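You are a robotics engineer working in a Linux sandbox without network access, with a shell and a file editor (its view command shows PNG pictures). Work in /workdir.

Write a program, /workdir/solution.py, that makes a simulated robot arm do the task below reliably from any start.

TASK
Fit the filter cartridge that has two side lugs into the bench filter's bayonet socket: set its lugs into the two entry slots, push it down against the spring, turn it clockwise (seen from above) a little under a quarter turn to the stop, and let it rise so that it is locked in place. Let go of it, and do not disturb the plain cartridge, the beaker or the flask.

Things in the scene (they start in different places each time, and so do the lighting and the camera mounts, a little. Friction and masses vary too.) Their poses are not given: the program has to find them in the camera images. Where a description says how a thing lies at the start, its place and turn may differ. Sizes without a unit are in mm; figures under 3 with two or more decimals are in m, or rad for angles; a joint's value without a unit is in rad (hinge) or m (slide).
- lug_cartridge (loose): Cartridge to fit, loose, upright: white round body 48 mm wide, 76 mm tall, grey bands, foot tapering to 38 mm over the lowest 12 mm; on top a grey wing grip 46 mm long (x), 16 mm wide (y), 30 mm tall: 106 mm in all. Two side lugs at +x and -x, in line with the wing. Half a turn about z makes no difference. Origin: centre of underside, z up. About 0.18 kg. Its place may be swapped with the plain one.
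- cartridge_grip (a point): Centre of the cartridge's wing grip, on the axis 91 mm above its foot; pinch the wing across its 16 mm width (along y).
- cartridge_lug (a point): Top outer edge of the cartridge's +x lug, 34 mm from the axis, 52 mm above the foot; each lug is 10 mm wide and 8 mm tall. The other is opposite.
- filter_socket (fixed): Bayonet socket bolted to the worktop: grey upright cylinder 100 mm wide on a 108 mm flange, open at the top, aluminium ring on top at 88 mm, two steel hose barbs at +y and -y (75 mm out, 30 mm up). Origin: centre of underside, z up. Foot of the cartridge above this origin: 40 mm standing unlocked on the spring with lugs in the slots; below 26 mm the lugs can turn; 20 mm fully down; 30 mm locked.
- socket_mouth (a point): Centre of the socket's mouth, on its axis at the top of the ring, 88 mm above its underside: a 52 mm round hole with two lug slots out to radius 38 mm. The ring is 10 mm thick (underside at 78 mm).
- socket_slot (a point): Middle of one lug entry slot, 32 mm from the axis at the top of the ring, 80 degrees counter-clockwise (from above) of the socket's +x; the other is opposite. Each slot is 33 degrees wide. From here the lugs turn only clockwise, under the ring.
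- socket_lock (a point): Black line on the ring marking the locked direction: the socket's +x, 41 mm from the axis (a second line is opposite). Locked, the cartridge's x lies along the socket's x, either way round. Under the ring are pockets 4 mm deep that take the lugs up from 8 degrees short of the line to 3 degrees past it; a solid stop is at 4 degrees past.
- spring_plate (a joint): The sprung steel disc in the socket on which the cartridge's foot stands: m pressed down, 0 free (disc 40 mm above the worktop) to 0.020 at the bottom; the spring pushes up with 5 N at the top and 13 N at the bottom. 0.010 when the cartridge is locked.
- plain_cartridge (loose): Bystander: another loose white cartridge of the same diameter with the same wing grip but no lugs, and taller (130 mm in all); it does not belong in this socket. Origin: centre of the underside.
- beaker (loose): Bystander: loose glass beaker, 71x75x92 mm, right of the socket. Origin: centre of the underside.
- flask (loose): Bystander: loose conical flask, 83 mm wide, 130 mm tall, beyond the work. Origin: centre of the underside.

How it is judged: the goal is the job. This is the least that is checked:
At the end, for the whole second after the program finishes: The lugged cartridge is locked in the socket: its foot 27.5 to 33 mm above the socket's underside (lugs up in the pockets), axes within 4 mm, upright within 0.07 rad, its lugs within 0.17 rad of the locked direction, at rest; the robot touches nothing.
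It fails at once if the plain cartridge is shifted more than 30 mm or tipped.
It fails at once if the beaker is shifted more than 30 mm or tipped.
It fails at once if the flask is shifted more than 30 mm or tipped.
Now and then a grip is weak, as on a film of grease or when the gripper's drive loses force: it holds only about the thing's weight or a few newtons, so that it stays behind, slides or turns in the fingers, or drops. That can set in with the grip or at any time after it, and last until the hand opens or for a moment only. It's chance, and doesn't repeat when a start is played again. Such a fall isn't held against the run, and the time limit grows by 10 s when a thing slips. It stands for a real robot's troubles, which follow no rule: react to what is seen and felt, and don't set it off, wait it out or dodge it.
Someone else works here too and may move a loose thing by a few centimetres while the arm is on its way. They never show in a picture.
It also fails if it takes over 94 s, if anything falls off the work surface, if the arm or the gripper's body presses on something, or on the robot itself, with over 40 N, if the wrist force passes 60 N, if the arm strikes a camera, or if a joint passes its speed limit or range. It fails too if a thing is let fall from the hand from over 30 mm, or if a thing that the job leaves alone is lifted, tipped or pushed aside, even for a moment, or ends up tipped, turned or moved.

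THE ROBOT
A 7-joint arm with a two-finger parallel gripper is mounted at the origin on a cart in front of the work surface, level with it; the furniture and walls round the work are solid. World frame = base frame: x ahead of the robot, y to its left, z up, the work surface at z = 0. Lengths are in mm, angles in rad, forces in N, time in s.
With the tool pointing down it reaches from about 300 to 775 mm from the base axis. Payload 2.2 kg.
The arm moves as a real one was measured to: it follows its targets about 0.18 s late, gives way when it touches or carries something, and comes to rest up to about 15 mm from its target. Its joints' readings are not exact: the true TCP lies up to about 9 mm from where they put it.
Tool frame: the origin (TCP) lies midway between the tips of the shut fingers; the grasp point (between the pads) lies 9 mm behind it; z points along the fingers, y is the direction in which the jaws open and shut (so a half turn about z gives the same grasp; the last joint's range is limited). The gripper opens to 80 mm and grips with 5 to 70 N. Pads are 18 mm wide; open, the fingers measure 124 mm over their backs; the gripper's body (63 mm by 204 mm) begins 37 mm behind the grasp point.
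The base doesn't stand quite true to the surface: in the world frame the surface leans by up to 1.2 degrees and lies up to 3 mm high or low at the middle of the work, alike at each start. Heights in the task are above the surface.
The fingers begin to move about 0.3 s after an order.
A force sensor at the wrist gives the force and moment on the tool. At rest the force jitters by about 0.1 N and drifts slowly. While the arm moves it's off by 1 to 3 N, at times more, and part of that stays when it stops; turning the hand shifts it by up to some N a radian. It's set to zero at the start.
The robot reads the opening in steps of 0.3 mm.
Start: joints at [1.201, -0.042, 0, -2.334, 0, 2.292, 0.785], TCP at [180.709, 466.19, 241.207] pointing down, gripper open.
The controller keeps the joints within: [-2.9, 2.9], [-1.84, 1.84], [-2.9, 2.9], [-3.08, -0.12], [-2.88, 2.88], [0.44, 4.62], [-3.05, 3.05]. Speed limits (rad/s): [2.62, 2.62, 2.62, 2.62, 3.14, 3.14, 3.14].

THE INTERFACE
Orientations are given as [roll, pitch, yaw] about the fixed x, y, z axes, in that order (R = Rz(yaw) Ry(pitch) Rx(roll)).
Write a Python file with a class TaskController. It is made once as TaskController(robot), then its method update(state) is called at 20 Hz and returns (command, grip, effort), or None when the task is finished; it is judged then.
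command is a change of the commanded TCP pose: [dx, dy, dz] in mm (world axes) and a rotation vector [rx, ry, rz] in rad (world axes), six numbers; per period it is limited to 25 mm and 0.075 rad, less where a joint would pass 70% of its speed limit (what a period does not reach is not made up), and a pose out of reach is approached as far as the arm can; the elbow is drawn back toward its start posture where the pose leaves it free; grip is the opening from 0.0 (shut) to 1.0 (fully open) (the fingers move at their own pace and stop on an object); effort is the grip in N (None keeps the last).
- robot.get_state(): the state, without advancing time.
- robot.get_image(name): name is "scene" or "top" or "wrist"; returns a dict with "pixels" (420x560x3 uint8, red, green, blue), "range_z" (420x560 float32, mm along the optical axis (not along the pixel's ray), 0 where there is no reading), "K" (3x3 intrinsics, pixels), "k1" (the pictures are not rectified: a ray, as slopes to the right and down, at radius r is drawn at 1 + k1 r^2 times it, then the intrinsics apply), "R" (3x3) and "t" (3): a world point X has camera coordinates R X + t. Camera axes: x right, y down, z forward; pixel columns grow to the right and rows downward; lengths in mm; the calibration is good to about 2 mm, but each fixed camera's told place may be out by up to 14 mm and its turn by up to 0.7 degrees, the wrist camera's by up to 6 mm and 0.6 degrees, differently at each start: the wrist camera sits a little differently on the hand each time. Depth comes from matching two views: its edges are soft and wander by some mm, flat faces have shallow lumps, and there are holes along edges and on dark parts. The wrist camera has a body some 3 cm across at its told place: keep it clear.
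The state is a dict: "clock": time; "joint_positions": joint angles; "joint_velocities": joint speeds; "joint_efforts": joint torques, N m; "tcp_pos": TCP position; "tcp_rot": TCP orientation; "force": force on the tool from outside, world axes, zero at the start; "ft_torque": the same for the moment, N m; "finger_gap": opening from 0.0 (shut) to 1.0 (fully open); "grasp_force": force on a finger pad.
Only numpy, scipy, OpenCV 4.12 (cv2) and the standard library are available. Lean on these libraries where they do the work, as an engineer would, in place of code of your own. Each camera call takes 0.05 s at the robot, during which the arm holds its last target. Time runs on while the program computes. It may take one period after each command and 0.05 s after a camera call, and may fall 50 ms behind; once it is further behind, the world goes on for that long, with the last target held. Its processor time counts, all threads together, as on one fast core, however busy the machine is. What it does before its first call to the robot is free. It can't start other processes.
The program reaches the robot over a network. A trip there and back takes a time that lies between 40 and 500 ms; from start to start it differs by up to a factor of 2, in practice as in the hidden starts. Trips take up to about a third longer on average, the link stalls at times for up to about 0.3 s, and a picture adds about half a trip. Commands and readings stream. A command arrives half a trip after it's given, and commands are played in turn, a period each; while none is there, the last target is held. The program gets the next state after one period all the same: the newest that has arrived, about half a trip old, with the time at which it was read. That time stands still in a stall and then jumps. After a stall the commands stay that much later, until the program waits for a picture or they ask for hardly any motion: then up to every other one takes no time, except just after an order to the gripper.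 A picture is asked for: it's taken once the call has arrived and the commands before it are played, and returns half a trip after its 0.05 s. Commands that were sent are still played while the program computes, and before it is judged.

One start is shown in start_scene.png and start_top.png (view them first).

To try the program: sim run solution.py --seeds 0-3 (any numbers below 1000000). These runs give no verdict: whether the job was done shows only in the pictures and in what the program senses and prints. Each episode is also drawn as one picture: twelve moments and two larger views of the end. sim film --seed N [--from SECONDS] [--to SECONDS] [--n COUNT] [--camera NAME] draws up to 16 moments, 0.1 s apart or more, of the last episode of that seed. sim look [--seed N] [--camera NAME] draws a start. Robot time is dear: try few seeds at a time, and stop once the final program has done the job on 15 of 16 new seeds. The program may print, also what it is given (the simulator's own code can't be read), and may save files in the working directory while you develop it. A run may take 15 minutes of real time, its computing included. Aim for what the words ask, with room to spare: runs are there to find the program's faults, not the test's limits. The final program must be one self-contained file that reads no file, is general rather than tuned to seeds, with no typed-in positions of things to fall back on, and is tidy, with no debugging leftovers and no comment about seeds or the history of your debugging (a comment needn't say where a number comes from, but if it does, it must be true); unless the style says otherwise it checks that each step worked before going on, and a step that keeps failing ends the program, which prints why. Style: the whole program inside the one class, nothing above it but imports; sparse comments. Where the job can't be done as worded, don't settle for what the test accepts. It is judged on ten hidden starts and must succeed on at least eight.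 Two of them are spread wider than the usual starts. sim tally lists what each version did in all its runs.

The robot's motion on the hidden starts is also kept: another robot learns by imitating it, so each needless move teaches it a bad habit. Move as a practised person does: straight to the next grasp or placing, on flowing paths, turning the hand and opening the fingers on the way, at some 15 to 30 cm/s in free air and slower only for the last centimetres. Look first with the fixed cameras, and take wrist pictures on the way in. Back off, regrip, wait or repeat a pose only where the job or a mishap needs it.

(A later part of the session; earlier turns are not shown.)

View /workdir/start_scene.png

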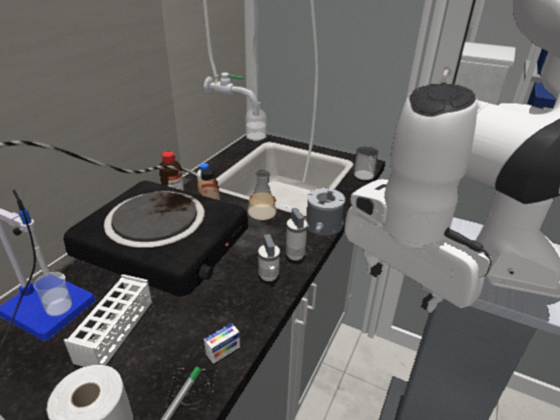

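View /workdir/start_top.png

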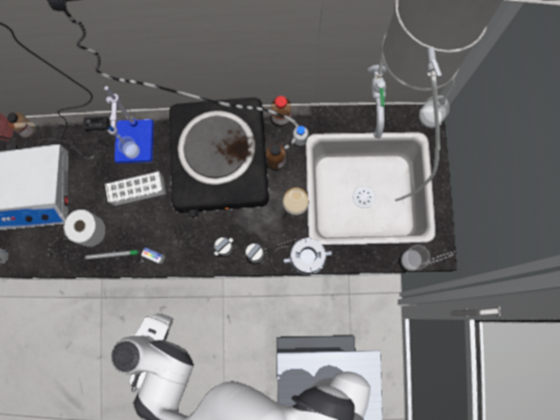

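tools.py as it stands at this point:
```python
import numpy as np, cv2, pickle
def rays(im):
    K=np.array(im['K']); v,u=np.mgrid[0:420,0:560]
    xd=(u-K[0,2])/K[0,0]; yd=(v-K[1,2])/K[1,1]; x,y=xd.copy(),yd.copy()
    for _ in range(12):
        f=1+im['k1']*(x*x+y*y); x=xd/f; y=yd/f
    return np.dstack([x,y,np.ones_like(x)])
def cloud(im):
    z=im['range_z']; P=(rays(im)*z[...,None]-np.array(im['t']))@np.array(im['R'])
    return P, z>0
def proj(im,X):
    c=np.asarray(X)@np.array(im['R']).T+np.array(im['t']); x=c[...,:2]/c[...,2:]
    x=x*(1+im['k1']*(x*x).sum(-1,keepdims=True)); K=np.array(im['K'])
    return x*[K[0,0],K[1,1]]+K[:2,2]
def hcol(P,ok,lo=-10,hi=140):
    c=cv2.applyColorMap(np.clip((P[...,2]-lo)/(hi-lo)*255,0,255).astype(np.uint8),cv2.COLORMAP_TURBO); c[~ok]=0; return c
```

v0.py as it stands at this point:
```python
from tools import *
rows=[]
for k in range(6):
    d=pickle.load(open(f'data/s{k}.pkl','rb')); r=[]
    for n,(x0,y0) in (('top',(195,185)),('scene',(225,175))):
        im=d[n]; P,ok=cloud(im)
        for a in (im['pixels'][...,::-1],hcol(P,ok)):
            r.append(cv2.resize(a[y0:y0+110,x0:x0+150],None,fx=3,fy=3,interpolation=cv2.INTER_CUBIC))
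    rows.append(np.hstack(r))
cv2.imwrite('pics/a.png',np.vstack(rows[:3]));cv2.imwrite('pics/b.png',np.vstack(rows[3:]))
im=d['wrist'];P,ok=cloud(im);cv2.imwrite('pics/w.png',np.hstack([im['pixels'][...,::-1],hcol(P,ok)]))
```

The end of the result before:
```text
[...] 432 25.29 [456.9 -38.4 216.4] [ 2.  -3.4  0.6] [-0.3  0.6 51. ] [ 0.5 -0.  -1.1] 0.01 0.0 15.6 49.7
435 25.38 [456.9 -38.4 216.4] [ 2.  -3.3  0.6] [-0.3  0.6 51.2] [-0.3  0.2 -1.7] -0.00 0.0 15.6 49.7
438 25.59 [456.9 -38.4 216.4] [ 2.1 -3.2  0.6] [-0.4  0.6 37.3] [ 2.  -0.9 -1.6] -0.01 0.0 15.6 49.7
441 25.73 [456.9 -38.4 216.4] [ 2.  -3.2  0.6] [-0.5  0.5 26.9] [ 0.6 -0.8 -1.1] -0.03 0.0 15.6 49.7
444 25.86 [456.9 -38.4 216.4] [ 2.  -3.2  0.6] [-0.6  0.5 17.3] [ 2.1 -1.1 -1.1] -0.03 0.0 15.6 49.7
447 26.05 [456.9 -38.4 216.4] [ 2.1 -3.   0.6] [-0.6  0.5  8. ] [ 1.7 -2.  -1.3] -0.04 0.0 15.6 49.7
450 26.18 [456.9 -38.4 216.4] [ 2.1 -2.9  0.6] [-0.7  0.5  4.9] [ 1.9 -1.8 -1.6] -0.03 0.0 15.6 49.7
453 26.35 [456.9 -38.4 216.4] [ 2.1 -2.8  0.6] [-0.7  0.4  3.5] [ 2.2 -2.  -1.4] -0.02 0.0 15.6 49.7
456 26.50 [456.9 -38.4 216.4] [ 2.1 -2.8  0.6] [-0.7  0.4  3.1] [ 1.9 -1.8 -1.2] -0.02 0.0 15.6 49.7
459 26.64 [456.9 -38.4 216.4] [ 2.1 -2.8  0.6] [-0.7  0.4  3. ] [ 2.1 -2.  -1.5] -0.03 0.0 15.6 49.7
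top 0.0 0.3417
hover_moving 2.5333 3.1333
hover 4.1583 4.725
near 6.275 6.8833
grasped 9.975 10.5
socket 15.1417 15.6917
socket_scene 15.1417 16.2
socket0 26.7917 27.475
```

```bash
cd /workdir; cat >> tools.py <<'E'
from scipy.spatial.transform import Rotation as Rot
DH=[(0,333,0),(0,0,-1),(0,316,1),(82.5,0,1),(-82.5,384,-1),(0,0,1),(88,0,1)]
def fk(q,L=107+112.4):
    T=np.eye(4);ax=[];og=[]
    for (a,d,s),t in zip(DH,q):
        ca,sa=np.cos(s*np.pi/2),np.sin(s*np.pi/2);c,n=np.cos(t),np.sin(t)
        T=T@np.array([[c,-n,0,a],[n*ca,c*ca,-sa,-d*sa],[n*sa,c*sa,ca,d*ca],[0,0,0,1]])
        ax.append(T[:3,2]);og.append(T[:3,3])
    p=T[:3,3]+L*T[:3,2];R=T[:3,:3]@Rot.from_euler('z',-np.pi/4).as_matrix()
    ax=np.array(ax);og=np.array(og)
    return p,R,np.vstack([np.cross(ax,p-og).T,ax.T])
E
cat > v4.py <<'E'
from tools import *
import glob,sys
np.set_printoptions(precision=1,suppress=True,linewidth=200)
q0=np.array([1.201,-0.042,0,-2.334,0,2.292,0.785])
ims=[]
for f in sorted(glob.glob('data/p*.pkl')):
    log,pics=pickle.load(open(f,'rb'))
    st=log[200][0];print(fk(st['joint_positions'])[0]-st['tcp_pos'])
    E=[];Q=[]
    for i,(st,p,y,g) in enumerate(log):
        q=st['joint_positions'].copy();Rd=Rot.from_euler('xyz',[np.pi,0,y])
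        for _ in range(4):
            pp,R,J=fk(q); e=np.r_[p-pp,(Rd*Rot.from_matrix(R).inv()).as_rotvec()]
            Ji=np.linalg.pinv(J);q=q+Ji@e
        E.append(q-st['joint_positions']);Q.append(st['joint_positions'])
    print(f)
    for i in (47,62,95,128,157,249,269,289,309,329,349,369,389,409,459): print(i,E[i]*1000,(Q[i]-Q[max(0,i-20)])*1000)
    print(Q[128],Q[249])
E
python3 v4.py
```

```text
[-0.   0.  -0.2]
data/p137973.pkl
47 [ 0.7 18.2  3.7 17.9 24.1  4.6  8.5] [-355.9  129.3 -165.2   13.8   16.4  122.7  394.8]
62 [ 0.7 17.5  2.9 17.5 19.5  4.7  9.2] [-124.1   73.2   22.4   55.7   16.4   14.3  104.4]
95 [ 0.8 14.   5.7 16.9 21.1  4.3 13.8] [ 11.3 135.7  39.   52.8  16.6  80.  544.8]
128 [-0.8 11.3  4.8 13.9 14.9  7.1  8.8] [-31.1  92.   35.9   0.9   0.   89.2   4. ]
157 [ 4.2 10.8 -0.6 12.9  1.9  6.4 14.6] [-16.4  -0.   15.8   0.7  -0.    0.9   1.9]
249 [  25.9  -10.   -30.3   -9.7   16.9   13.6 -289.1] [-113.    38.7  107.5  -49.5   13.5   89.8  -61.5]
269 [  25.5   -1.   -29.5   -0.6   19.2   10.9 -290.6] [-87.5   4.1  89.1   0.   23.7   3.  -16.9]
289 [  25.     4.7  -28.5    8.7   20.6    6.  -291.5] [-57.7   4.9  58.9   0.   14.9   4.6 -10.3]
309 [  24.7   -3.4  -28.2   -0.8   20.1    6.8 -291. ] [-40.2   0.4  39.3  -0.    7.6   0.2  -6.6]
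329 [  24.5  -11.5  -28.1  -10.2   19.6    7.7 -290.6] [-29.   -0.   28.3   0.    5.7   0.   -5.2]
349 [  24.   -12.3  -27.6  -11.5   18.7    7.9 -285.9] [-15.7   0.   22.8  -0.    6.3   0.   -1.9]
369 [  23.9  -13.2  -26.9  -12.7   18.1    8.1 -282.1] [-9.3  0.  15.6 -0.   4.4 -0.  -0. ]
389 [  24.3  -12.1  -27.8  -11.5   18.4    8.  -289.5] [-10.8   0.    4.5  -0.    0.7   0.   -0. ]
409 [  24.5  -10.9  -28.   -10.3   19.3    7.9 -290.7] [-10.    0.    3.3   0.    0.    0.   -6.1]
459 [  20.4  -10.8  -17.9  -10.3   13.5    7.9 -211.6] [-32.4   0.   33.8  -0.    4.3   0.  581.5]
[ 0.6  0.3 -0.1 -2.3  0.   2.6  1.9] [ 0.2 -0.2 -0.3 -2.5 -0.1  2.4 -0.4]
[-0.   0.  -0.2]
data/p153736.pkl
47 [-15.   20.4  14.4  33.5  20.4 -24.3 -35.1] [-340.2  476.7   -9.1  547.8   25.7  -64.2 -853.4]
62 [-12.6  20.2  11.9  32.6  15.4 -23.4 -31.6] [ -96.1  131.7   42.3  179.9    2.3  -52.1 -166.1]
95 [ -7.9  17.2   7.7  24.6   1.8  -2.  -28.6] [-22.2  81.3  16.7  21.4   0.   43.9 -13.2]
128 [ -5.7  17.2   5.4  23.4  -4.6  -1.2 -26.6] [-8.5 75.4  7.6  8.6  0.  66.2 -0.3]
157 [ -4.7  17.1   4.4  23.2  -5.2  -1.1 -24.2] [-3.2  0.   3.5  0.  -2.8  0.   0. ]
249 [  1.2  -7.1  -5.1 -12.7  14.8  15.7 -33.1] [-82.3  30.5  83.6 -49.3   0.   85.1  -7.4]
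269 [  2.7   2.4  -6.1  -3.1  26.2  13.3 -38. ] [-60.9   0.4  61.4   0.    1.    1.5  -3.7]
289 [  2.7   7.7  -5.9   6.5  26.9   8.  -38.4] [-40.8   3.8  41.4  -0.    7.3   4.1  -5. ]
309 [  2.6  -0.6  -5.8  -3.2  26.5   9.2 -38.1] [-30.6   0.1  30.    0.    3.7   0.1  -3.3]
329 [  2.6  -8.9  -5.8 -12.8  26.2  10.5 -37.9] [-20.4  -0.   19.9   0.    2.6  -0.   -2.4]
349 [  2.2  -9.4  -5.3 -13.6  25.1  10.6 -32.5] [-10.6  -0.   17.1  -0.    3.9   0.   -1. ]
369 [  2.2 -10.   -4.7 -14.3  24.4  10.7 -27.6] [-6.9  0.  12.8  0.   3.  -0.   0. ]
389 [  2.5  -9.4  -5.2 -13.6  24.5  10.6 -34.4] [-8.8  0.   2.5 -0.   0.2  0.   0. ]
409 [  2.4  -8.7  -5.7 -12.8  24.7  10.5 -37.5] [-7.8 -0.   1.8  0.   0.  -0.  -3.7]
459 [  0.3  -8.7   2.1 -12.8  18.5  10.5  42. ] [-20.3  -0.   21.7   0.    0.8   0.  535.4]
[ 0.7  0.7 -0.  -1.7  0.   2.4 -0.4] [ 0.1 -0.1 -0.2 -2.5 -0.1  2.4 -0.6]
[-0.   0.  -0.2]
data/p158151.pkl
47 [-12.   17.8  10.2  24.4  26.1 -13.  -39.1] [ -443.5   310.   -105.4   227.7    32.9    88.1 -1803. ]
62 [-10.4  17.4   8.8  24.1  21.6 -12.9 -35.3] [-183.9  149.2   47.8  152.2   23.9    0.5 -534.8]
95 [-10.1  14.7  10.3  20.4  13.6   0.7 -31.6] [-66.5  93.4  18.5  16.7   0.   64.8 -23.6]
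128 [ -7.6  15.3   6.6  19.4   1.9   2.1 -24.2] [-18.9  82.4  19.7   3.5   0.   77.3  -0. ]
157 [ -2.9  14.9   2.   17.8  -6.4   2.2 -18.6] [-9.9  0.2  9.8  0.3 -0.   0.1 -0. ]
249 [ -1.   -7.6   1.9 -13.   -2.1  15.7  14.7] [-59.8  26.4  54.2 -54.7   0.   88.8  14. ]
269 [ 1.3  2.2 -0.2 -3.5 10.7 13.5  5.7] [-50.    0.   50.8   0.   -0.    1.7   0. ]
289 [ 2.6  8.4 -1.4  5.9 18.5  8.9  0.4] [-31.4   2.9  32.1  -0.    0.    3.8  -0. ]
309 [ 2.6 -0.9 -1.9 -3.6 19.   9.2 -2.5] [-21.3   0.9  21.4   0.    2.9   0.7   0. ]
329 [  2.6  -9.4  -2.3 -13.1  19.2  10.1  -5. ] [-16.3   0.   16.2   0.    2.5  -0.    0. ]
349 [  3.1  -9.9  -1.  -13.8  18.9  10.2  -0.9] [-9.1 -0.  14.2  0.   3.8  0.  -0. ]
369 [  3.4 -10.4   0.1 -14.3  18.4  10.2   4. ] [-4.3 -0.   9.8 -0.   3.  -0.  -0. ]
389 [  1.5  -9.8  -2.7 -13.8  17.6  10.2  -2.8] [-5.3  0.   3.2  0.   0.9  0.   0. ]
409 [  2.2  -9.2  -3.1 -13.1  17.5  10.1  -9.5] [-7.1  0.   0.1 -0.  -0.  -0.   0. ]
459 [ -0.6  -9.5   3.3 -13.1  18.4  10.   50.4] [-41.9  -0.   43.3  -0.    5.9   0.  738.8]
[ 0.6  0.4 -0.1 -2.1  0.   2.5 -1.3] [ 0.1 -0.2 -0.2 -2.5 -0.   2.4 -0.7]
[-0.   0.  -0.2]
data/p160586.pkl
47 [-12.2  17.6  10.6  25.   26.5 -15.8 -39.5] [ -400.2   294.8   -78.9   234.2    44.6    67.7 -1225.4]
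62 [ -9.4  16.6   7.7  24.   17.6 -15.4 -32.8] [-132.6   97.8   56.3  104.    14.8    0.  -241.5]
95 [ -6.7  14.7   5.1  18.5  -0.1  -0.  -29.1] [ -79.7   98.8   45.1   30.3   -0.    58.4 -150. ]
128 [ -5.   14.5   3.4  18.2  -6.2   1.3 -24.6] [-19.   86.7  17.2   4.1  -3.6  82.2  -1.2]
157 [ -2.7  14.3   1.7  17.6  -6.7   1.4 -17.9] [-8.7  0.1  8.3  0.  -5.5  0.  -0. ]
249 [ -0.6  -9.2   1.7 -12.4  -2.5  14.9  14.5] [-58.3  28.4  59.4 -49.6   0.   85.1   2.9]
269 [ 0.6 -0.   0.5 -2.8  6.7 12.2  8.2] [-44.3  -0.   45.1  -0.   -0.    1.6  -0. ]
289 [ 1.3  6.5 -0.1  6.8 12.1  7.8  4.6] [-26.8   2.2  27.3  -0.    0.    3.2   0. ]
309 [ 1.5 -2.4 -0.5 -2.8 14.3  8.6  2.6] [-20.8   0.6  20.5   0.   -0.    0.4  -0. ]
329 [  1.7 -10.7  -0.8 -12.5  16.3   9.8   0.7] [-16.7   0.   16.3  -0.    0.    0.    0. ]
349 [  1.8 -11.2  -0.4 -13.1  18.3   9.9   5.4] [-8.  -0.  14.2 -0.   0.5  0.   0. ]
369 [  1.8 -11.7   0.3 -13.7  17.5  10.   10.6] [-4.2  0.  10.  -0.   2.6 -0.  -0. ]
389 [  1.9 -11.2  -0.4 -13.1  17.5   9.9   4. ] [-6.9  0.   1.1  0.   0.2  0.   0. ]
409 [  1.8 -10.6  -1.2 -12.5  17.4   9.8  -2.5] [-6.  -0.   0.3  0.  -0.  -0.   0. ]
459 [  0.2 -10.7   2.3 -12.5  18.5   9.8  42.9] [-26.    0.   26.9   0.    1.8   0.  627.9]
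[ 0.5  0.5 -0.  -2.1  0.   2.5 -1. ] [ 0.1 -0.1 -0.2 -2.5 -0.   2.4 -0.7]
```

```bash
cd /workdir; cat > v5.py <<'E'
from tools import *
import glob,sys
np.set_printoptions(precision=2,suppress=True,linewidth=200)
Kq=np.diag([40,30,50,25,35,25,10.]);Kx=np.diag([750e-6]*3+[15]*3)
for f in sorted(glob.glob('data/p*.pkl'))[1:]:
    log,pics=pickle.load(open(f,'rb'))
    print(f)
    for i in (47,62,95,128,157,249,269,289,309,329,349,369,389,409,459):
        st,p,y,g=log[i]
        q=st['joint_positions'].copy();Rd=Rot.from_euler('xyz',[np.pi,0,y])
        for _ in range(4):
            pp,R,J=fk(q); e=np.r_[p-pp,(Rd*Rot.from_matrix(R).inv()).as_rotvec()]
            Ji=np.linalg.pinv(J);q=q+Ji@e
        e=q-st['joint_positions'];J=fk(q,107)[2]
        print(i,(Kq+J.T@(Kx*[1,1,1,1,1,1])@J@np.eye(7))@e if 0 else (Kq+J.T@np.diag([750e-6]*3+[15]*3)@J)@e,st['joint_efforts'],st['joint_velocities']*100)
E
python3 v5.py
```

```text
data/p153736.pkl
47 [-0.39  1.27  1.1   1.4   0.79 -0.42 -0.67] [ -0.08 -42.34   0.54  21.98   1.28   1.76  -0.53] [ 0.01 -0.57  0.56  0.76  0.   -0.87 -0.04]
62 [-0.36  1.31  0.86  1.31  0.55 -0.41 -0.63] [  0.   -42.42   0.78  22.05   0.89   1.78  -0.48] [-1.98 -0.04  2.01  0.25  0.1   0.19 -0.21]
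95 [-0.15  0.75  0.55  1.53 -0.14  0.39 -0.68] [ -0.01 -44.09   1.2   21.38   0.04   2.44  -0.52] [-0.85  0.25  1.18  1.8   0.13 -0.15 -0.04]
128 [-0.09  1.02  0.35  1.24 -0.47  0.32 -0.7 ] [  0.01 -45.13   1.48  20.81  -0.44   2.49  -0.53] [-0.46  0.47  0.41  0.32  0.12  0.16 -0.24]
157 [-0.04  1.03  0.3   1.22 -0.48  0.31 -0.65] [ -0.01 -45.18   1.57  20.87  -0.46   2.49  -0.46] [-0.78  0.2   0.13  0.13 -0.22 -0.21  0.21]
249 [-0.15 -0.15 -0.48 -0.99  0.43  0.3  -0.62] [ -0.54 -23.35   1.45  19.07   1.1    2.73  -0.54] [-7.12  0.3   7.63  0.07  0.18  0.53 -0.57]
269 [-0.09  0.34 -0.54 -0.25  0.93  0.4  -0.62] [ -0.57 -23.22   1.26  19.61   1.54   2.73  -0.54] [-5.23  0.34  5.02  0.15  0.99 -0.09 -0.96]
289 [-0.08  0.14 -0.51  0.94  0.95  0.53 -0.62] [ -0.55 -23.48   1.14  20.34   1.52   2.73  -0.54] [-3.23  0.34  3.38 -0.06  0.34  0.34 -0.14]
309 [-0.05 -0.06 -0.48 -0.07  0.94  0.31 -0.62] [ -0.55 -23.71   1.09  19.67   1.54   2.61  -0.55] [-2.29 -0.22  2.66  0.02  0.18  0.57 -0.53]
329 [-0.05 -0.26 -0.47 -1.07  0.94  0.09 -0.62] [ -0.55 -23.96   1.03  19.02   1.54   2.53  -0.53] [-1.96 -0.18  1.69  0.43  0.21  0.04 -0.48]
349 [-0.12 -0.26 -0.51 -1.16  0.94  0.07 -0.5 ] [ -0.67 -23.97   0.85  18.98   1.54   2.5   -0.41] [-0.77 -0.21  1.73 -0.26 -0.21 -0.08  0.09]
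369 [-0.08 -0.26 -0.43 -1.24  0.95  0.06 -0.39] [ -0.62 -23.97   0.88  18.92   1.53   2.5   -0.3 ] [-0.65  0.23  0.14  0.15  0.41  0.06 -0.01]
389 [-0.01 -0.24 -0.4  -1.17  0.88  0.07 -0.56] [ -0.49 -23.94   0.98  18.97   1.47   2.52  -0.48] [-0.13 -0.01 -0.07 -0.03  0.23 -0.04  0.  ]
409 [-0.07 -0.22 -0.48 -1.09  0.87  0.09 -0.62] [ -0.46 -23.93   0.91  19.03   1.45   2.53  -0.53] [-0.6  -0.25  0.36 -0.15  0.08  0.06 -0.49]
459 [-0.36 -0.21 -0.28 -1.09  1.36  0.09  1.22] [ -0.15 -23.85   0.24  19.01   1.46   2.51   0.53] [ 0.06 -0.11 -0.22  0.37 -0.08 -0.04  1.  ]
data/p158151.pkl
47 [-0.39  1.08  0.7   1.43  0.9  -0.07 -0.68] [ -0.22 -34.59   0.28  20.78   1.3    2.08  -0.52] [-0.44 -0.01 -0.08 -0.16  0.19  0.01 -0.08]
62 [-0.34  1.    0.6   1.46  0.72 -0.06 -0.63] [ -0.17 -34.69   0.42  20.79   0.98   2.1   -0.48] [-4.58  0.13  4.88  0.27 -0.13  0.09  0.09]
95 [-0.    0.25  0.96  1.96  0.34  0.53 -0.63] [ -0.16 -36.9    0.65  19.87   0.58   2.55  -0.48] [-1.82 -0.17  3.11  2.    0.05  0.03 -0.02]
128 [-0.23  0.55  0.4   1.67 -0.16  0.48 -0.56] [ -0.17 -38.13   1.03  18.89  -0.1    2.56  -0.4 ] [-1.36  0.37  1.57  1.22 -0.   -0.04  0.14]
157 [ 0.04  0.76  0.2   1.36 -0.53  0.4  -0.53] [ -0.12 -38.19   1.27  18.94  -0.6    2.57  -0.33] [-0.96 -0.26  0.61 -0.41 -0.36 -0.41  0.06]
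249 [-0.03 -0.17  0.11 -0.98  0.06  0.31  0.33] [ -0.55 -22.18   1.44  19.08   0.71   2.73   0.39] [-5.83 -0.47  5.43  0.13  0.18 -0.07  0.21]
269 [ 0.09  0.36  0.   -0.3   0.59  0.39  0.24] [ -0.58 -21.91   1.25  19.56   1.22   2.72   0.31] [-3.4   0.04  3.41 -0.38 -0.15 -0.12 -0.18]
289 [ 0.16  0.31 -0.05  0.79  0.92  0.52  0.19] [ -0.56 -22.1    1.13  20.28   1.53   2.73   0.27] [-2.61  0.74  2.89 -0.13  0.01  1.01  0.17]
309 [ 0.12 -0.04 -0.1  -0.13  0.92  0.29  0.13] [ -0.55 -22.35   1.08  19.64   1.53   2.62   0.2 ] [-2.09  0.05  1.98 -0.13  0.31  0.1  -0.03]
329 [ 0.12 -0.26 -0.13 -1.13  0.91  0.07  0.08] [ -0.55 -22.6    1.02  18.98   1.53   2.5    0.14] [-1.28  0.05  1.21 -0.1   0.26 -0.22  0.02]
349 [ 0.36 -0.26  0.15 -1.21  0.93  0.05  0.15] [ -0.66 -22.61   0.83  18.94   1.54   2.49   0.27] [-0.04  0.13  2.11  0.17  0.99 -0.04  0.03]
369 [ 0.51 -0.26  0.34 -1.28  0.94  0.03  0.25] [ -0.54 -22.61   0.81  18.91   1.52   2.51   0.37] [-0.24 -0.04  2.2  -0.06  0.91 -0.01 -0.  ]
389 [-0.2  -0.24 -0.42 -1.22  0.87  0.05  0.14] [ -0.45 -22.59   0.81  18.94   1.44   2.5    0.18] [-1.96 -0.15 -0.14 -0.38 -0.02 -0.02 -0.02]
409 [-0.03 -0.23 -0.3  -1.15  0.79  0.06 -0.03] [ -0.44 -22.59   0.84  18.97   1.39   2.5    0.02] [-0.96  0.2  -0.28 -0.05 -0.01  0.12  0.02]
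459 [-0.5  -0.26 -0.33 -1.11  1.44  0.07  1.42] [ -0.28 -22.47   0.26  18.99   1.47   2.49   0.51] [ 0.01 -0.18 -0.   -0.42  0.05 -0.03  7.1 ]
data/p160586.pkl
47 [-0.32  1.05  0.8   1.43  0.91 -0.17 -0.69] [ -0.26 -34.42   0.    20.71   1.31   1.98  -0.54] [-0.22  0.2   0.96  0.26 -0.24  0.12 -0.5 ]
62 [-0.3   0.92  0.53  1.44  0.54 -0.15 -0.61] [ -0.17 -34.66   0.28  20.76   0.74   2.03  -0.45] [-5.39  0.09  5.41 -0.42  0.21  0.07 -0.25]
95 [-0.25  0.67  0.26  1.46 -0.31  0.38 -0.71] [ -0.29 -37.06   0.65  19.87  -0.2    2.51  -0.52] [-1.89 -0.44  2.66  0.8  -0.14 -0.02 -0.05]
128 [-0.16  0.65  0.16  1.45 -0.58  0.39 -0.67] [ -0.19 -38.42   1.07  18.84  -0.61   2.53  -0.47] [-1.6   0.28  1.27  0.49 -0.83 -0.21 -0.25]
157 [ 0.01  0.65  0.15  1.39 -0.54  0.38 -0.52] [ -0.16 -38.51   1.28  18.93  -0.59   2.56  -0.32] [-0.37  0.07  0.69 -0.04 -0.34  0.07  0.22]
249 [ 0.01 -0.57  0.12 -0.62  0.04  0.38  0.32] [ -0.56 -23.73   1.3   19.24   0.65   2.75   0.39] [-5.13 -0.17  5.04 -0.11 -0.06  0.17 -0.3 ]
269 [ 0.05 -0.12  0.04  0.14  0.42  0.47  0.26] [ -0.56 -23.49   1.19  19.75   0.99   2.77   0.34] [-3.43  0.08  3.64  0.18 -0.44  0.03  0.02]
289 [ 0.09 -0.13  0.02  1.2   0.64  0.6   0.23] [ -0.57 -23.59   1.08  20.45   1.22   2.76   0.32] [-2.53  0.97  2.28 -0.65 -0.01  0.47  0.2 ]
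309 [ 0.09 -0.44 -0.01  0.26  0.74  0.38  0.2 ] [ -0.55 -23.82   1.05  19.8    1.31   2.66   0.28] [-2.09  0.23  1.89 -0.04  0.    0.02 -0.06]
329 [ 0.11 -0.65 -0.01 -0.74  0.82  0.17  0.18] [ -0.54 -24.06   1.01  19.15   1.39   2.58   0.26] [-1.06  0.25  1.2  -0.07 -0.08 -0.07  0.26]
349 [ 0.1  -0.65 -0.02 -0.82  0.97  0.15  0.31] [ -0.67 -24.07   0.86  19.12   1.54   2.55   0.41] [-0.28 -0.32  1.13 -0.1   0.06  0.18  0.14]
369 [ 0.16 -0.65  0.08 -0.89  0.98  0.14  0.42] [ -0.59 -24.07   0.86  19.06   1.53   2.53   0.52] [ 0.08 -0.25  0.24  0.3   0.39  0.21 -0.15]
389 [ 0.13 -0.64  0.02 -0.83  0.91  0.15  0.27] [ -0.52 -24.07   0.88  19.09   1.46   2.55   0.36] [-0.29  0.33 -0.17  0.    0.   -0.02 -0.13]
409 [ 0.09 -0.62 -0.07 -0.76  0.84  0.16  0.12] [ -0.51 -24.06   0.89  19.15   1.4    2.58   0.2 ] [-0.01  0.01  0.19 -0.15 -0.23 -0.15 -0.21]
459 [-0.36 -0.62 -0.28 -0.75  1.37  0.16  1.24] [ -0.18 -23.97   0.27  19.15   1.48   2.55   0.52] [ 0.09 -0.16 -0.36  0.36  0.    0.08  1.32]
```

```bash
cd /workdir; cat >> tools.py <<'E'
def scat(pts,ax,lo,hi,s=5,col=None):
    W=int((hi[0]-lo[0])*s);H=int((hi[1]-lo[1])*s);im=np.full((H,W,3),255,np.uint8)
    for x in range(int(np.ceil(lo[0]/10)*10),int(hi[0]),10): u=int((x-lo[0])*s);im[:,u]=150 if x==0 else 225;cv2.putText(im,str(x),(u,12),0,.35,(0,0,0))
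    for y in range(int(np.ceil(lo[1]/10)*10),int(hi[1]),10): v=int((y-lo[1])*s);im[v]=150 if y==0 else 225;cv2.putText(im,str(y),(0,v),0,.35,(0,0,0))
    for p,c in zip(pts,col or [(200,0,0),(0,0,220),(0,150,0),(0,0,0),(200,0,200),(0,160,200)]):
        u=((p[:,ax[0]]-lo[0])*s).astype(int);v=((p[:,ax[1]]-lo[1])*s).astype(int);m=(u>=0)&(u<W)&(v>=0)&(v<H);im[v[m],u[m]]=c
    return im
def toolpts(im,st):
    P,ok=cloud(im);R=Rot.from_euler('xyz',st['tcp_rot']).as_matrix();return (P[ok]-st['tcp_pos'])@R
E
cat > v6.py <<'E'
from tools import *
import glob
A=[];B=[]
for f in sorted(glob.glob('data/p*.pkl')):
    log,pics=pickle.load(open(f,'rb'));d={t:(im,s0,s1) for t,im,s0,s1 in pics}
    T=toolpts(d['near'][0],d['near'][2]);A.append(T[(T[:,2]<12)&(abs(T[:,0])<45)&(abs(T[:,1])<70)])
    T=toolpts(d['socket'][0],d['socket'][2]);B.append(T[(T[:,2]<100)&(abs(T[:,0])<45)&(abs(T[:,1])<45)])
r1=np.hstack([scat(A,(1,2),(-70,-70),(70,15),7),scat(A,(0,2),(-45,-70),(45,15),7)])
r2=np.hstack([scat([b[abs(b[:,1])<4] for b in B],(0,2),(-45,-30),(45,100),7),scat([b[(b[:,2]>20)&(b[:,2]<70)] for b in B[:2]],(0,1),(-45,-65),(95,65),7)])
cv2.imwrite('pics/a.png',np.vstack([r1,r2]))
E
python3 v6.py
```

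View /workdir/pics/a.png

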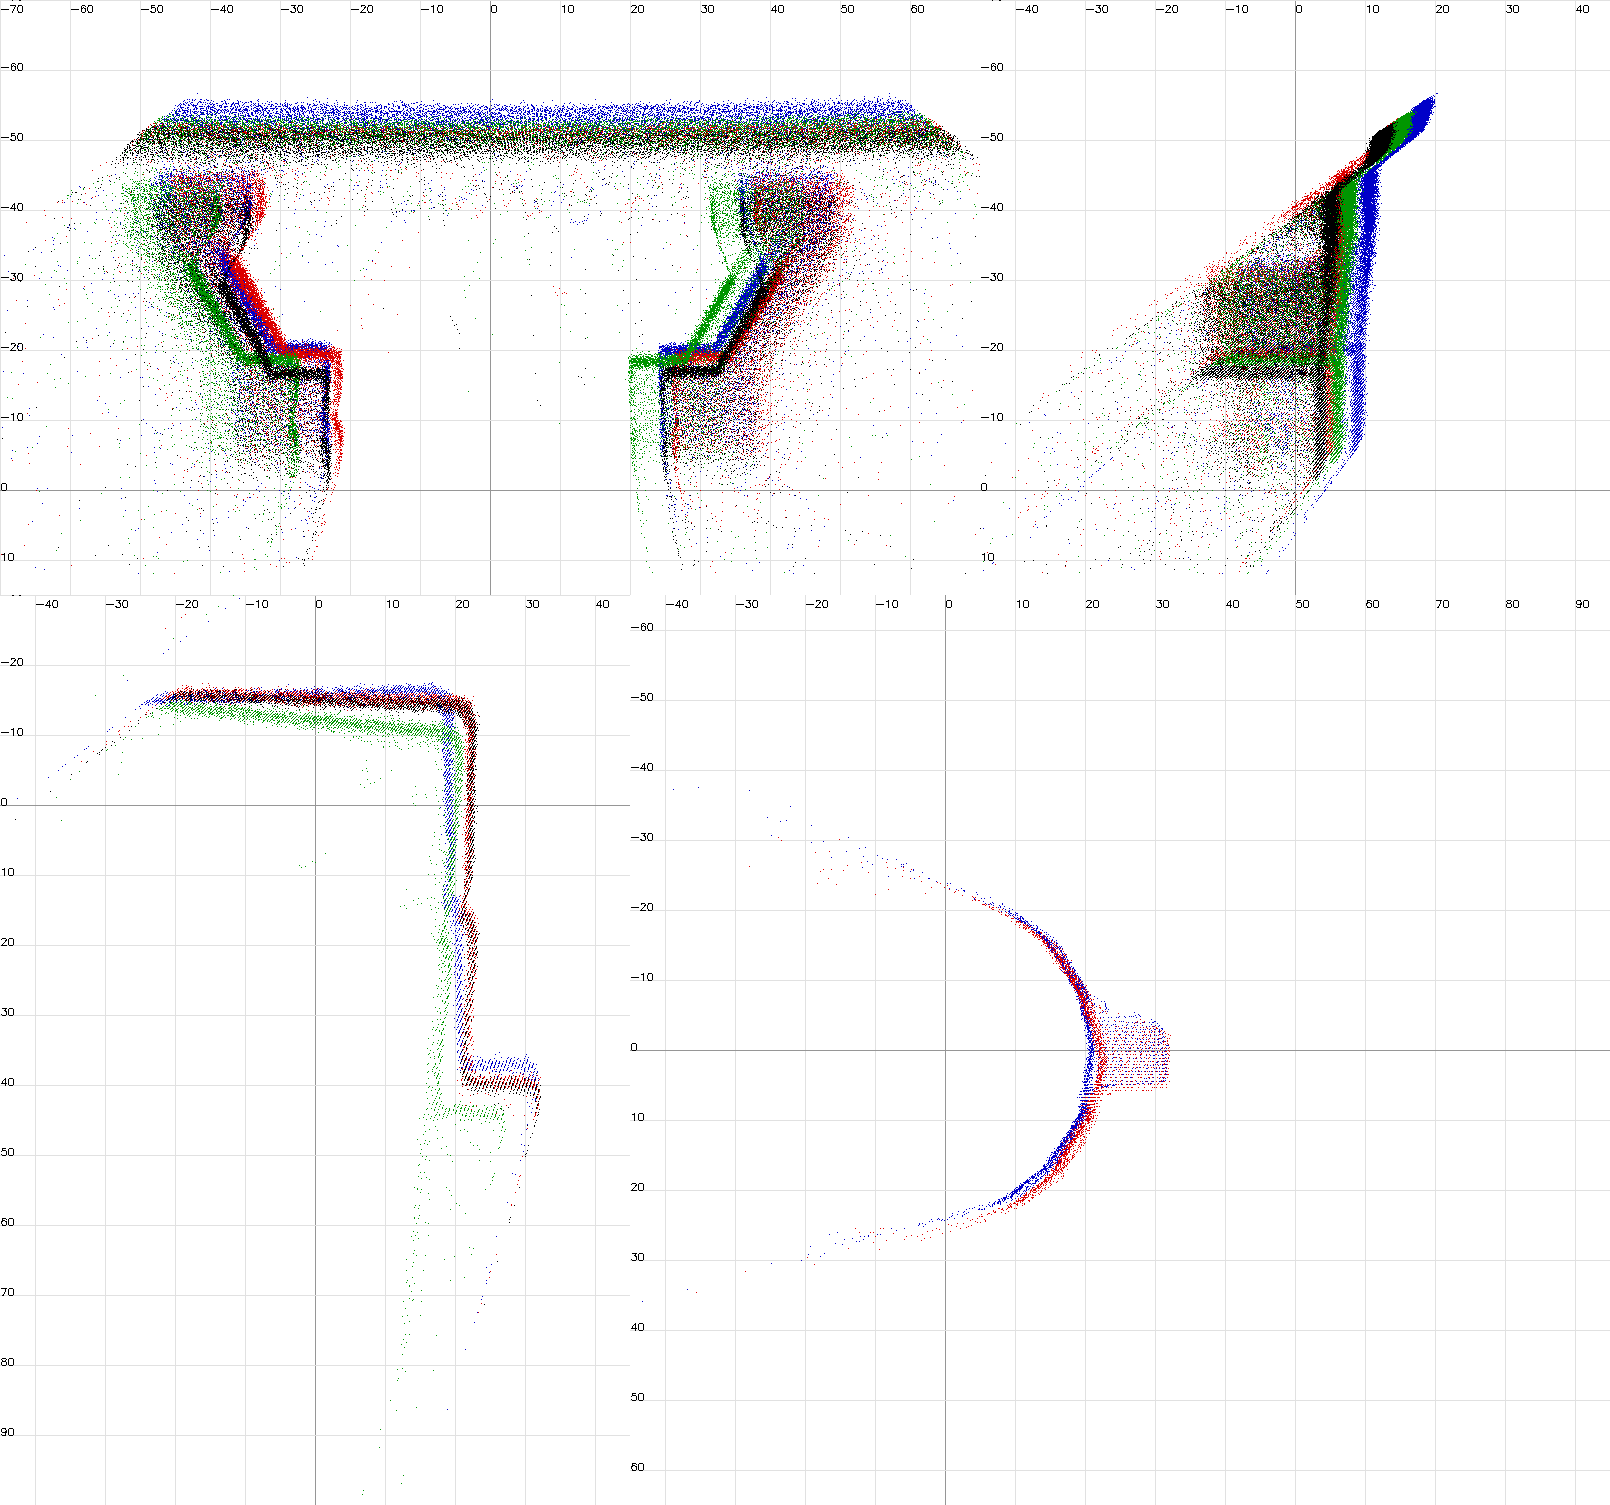

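```bash
cd /workdir; cat > v7.py <<'E'
from tools import *
import glob
rows=[]
for f in sorted(glob.glob('data/p*.pkl')):
    log,pics=pickle.load(open(f,'rb'));d={t:(im,s0,s1) for t,im,s0,s1 in pics};r=[]
    for t in('socket','socket0'):
        im=d[t][0];P,ok=cloud(im)
        for a in (im['pixels'][...,::-1],hcol(P,ok,60,110)):
            r.append(cv2.resize(a[100:300,170:370],None,fx=2.2,fy=2.2,interpolation=cv2.INTER_CUBIC))
    rows.append(np.hstack(r))
cv2.imwrite('pics/a.png',np.vstack(rows))
E
python3 v7.py
```

View /workdir/pics/a.png

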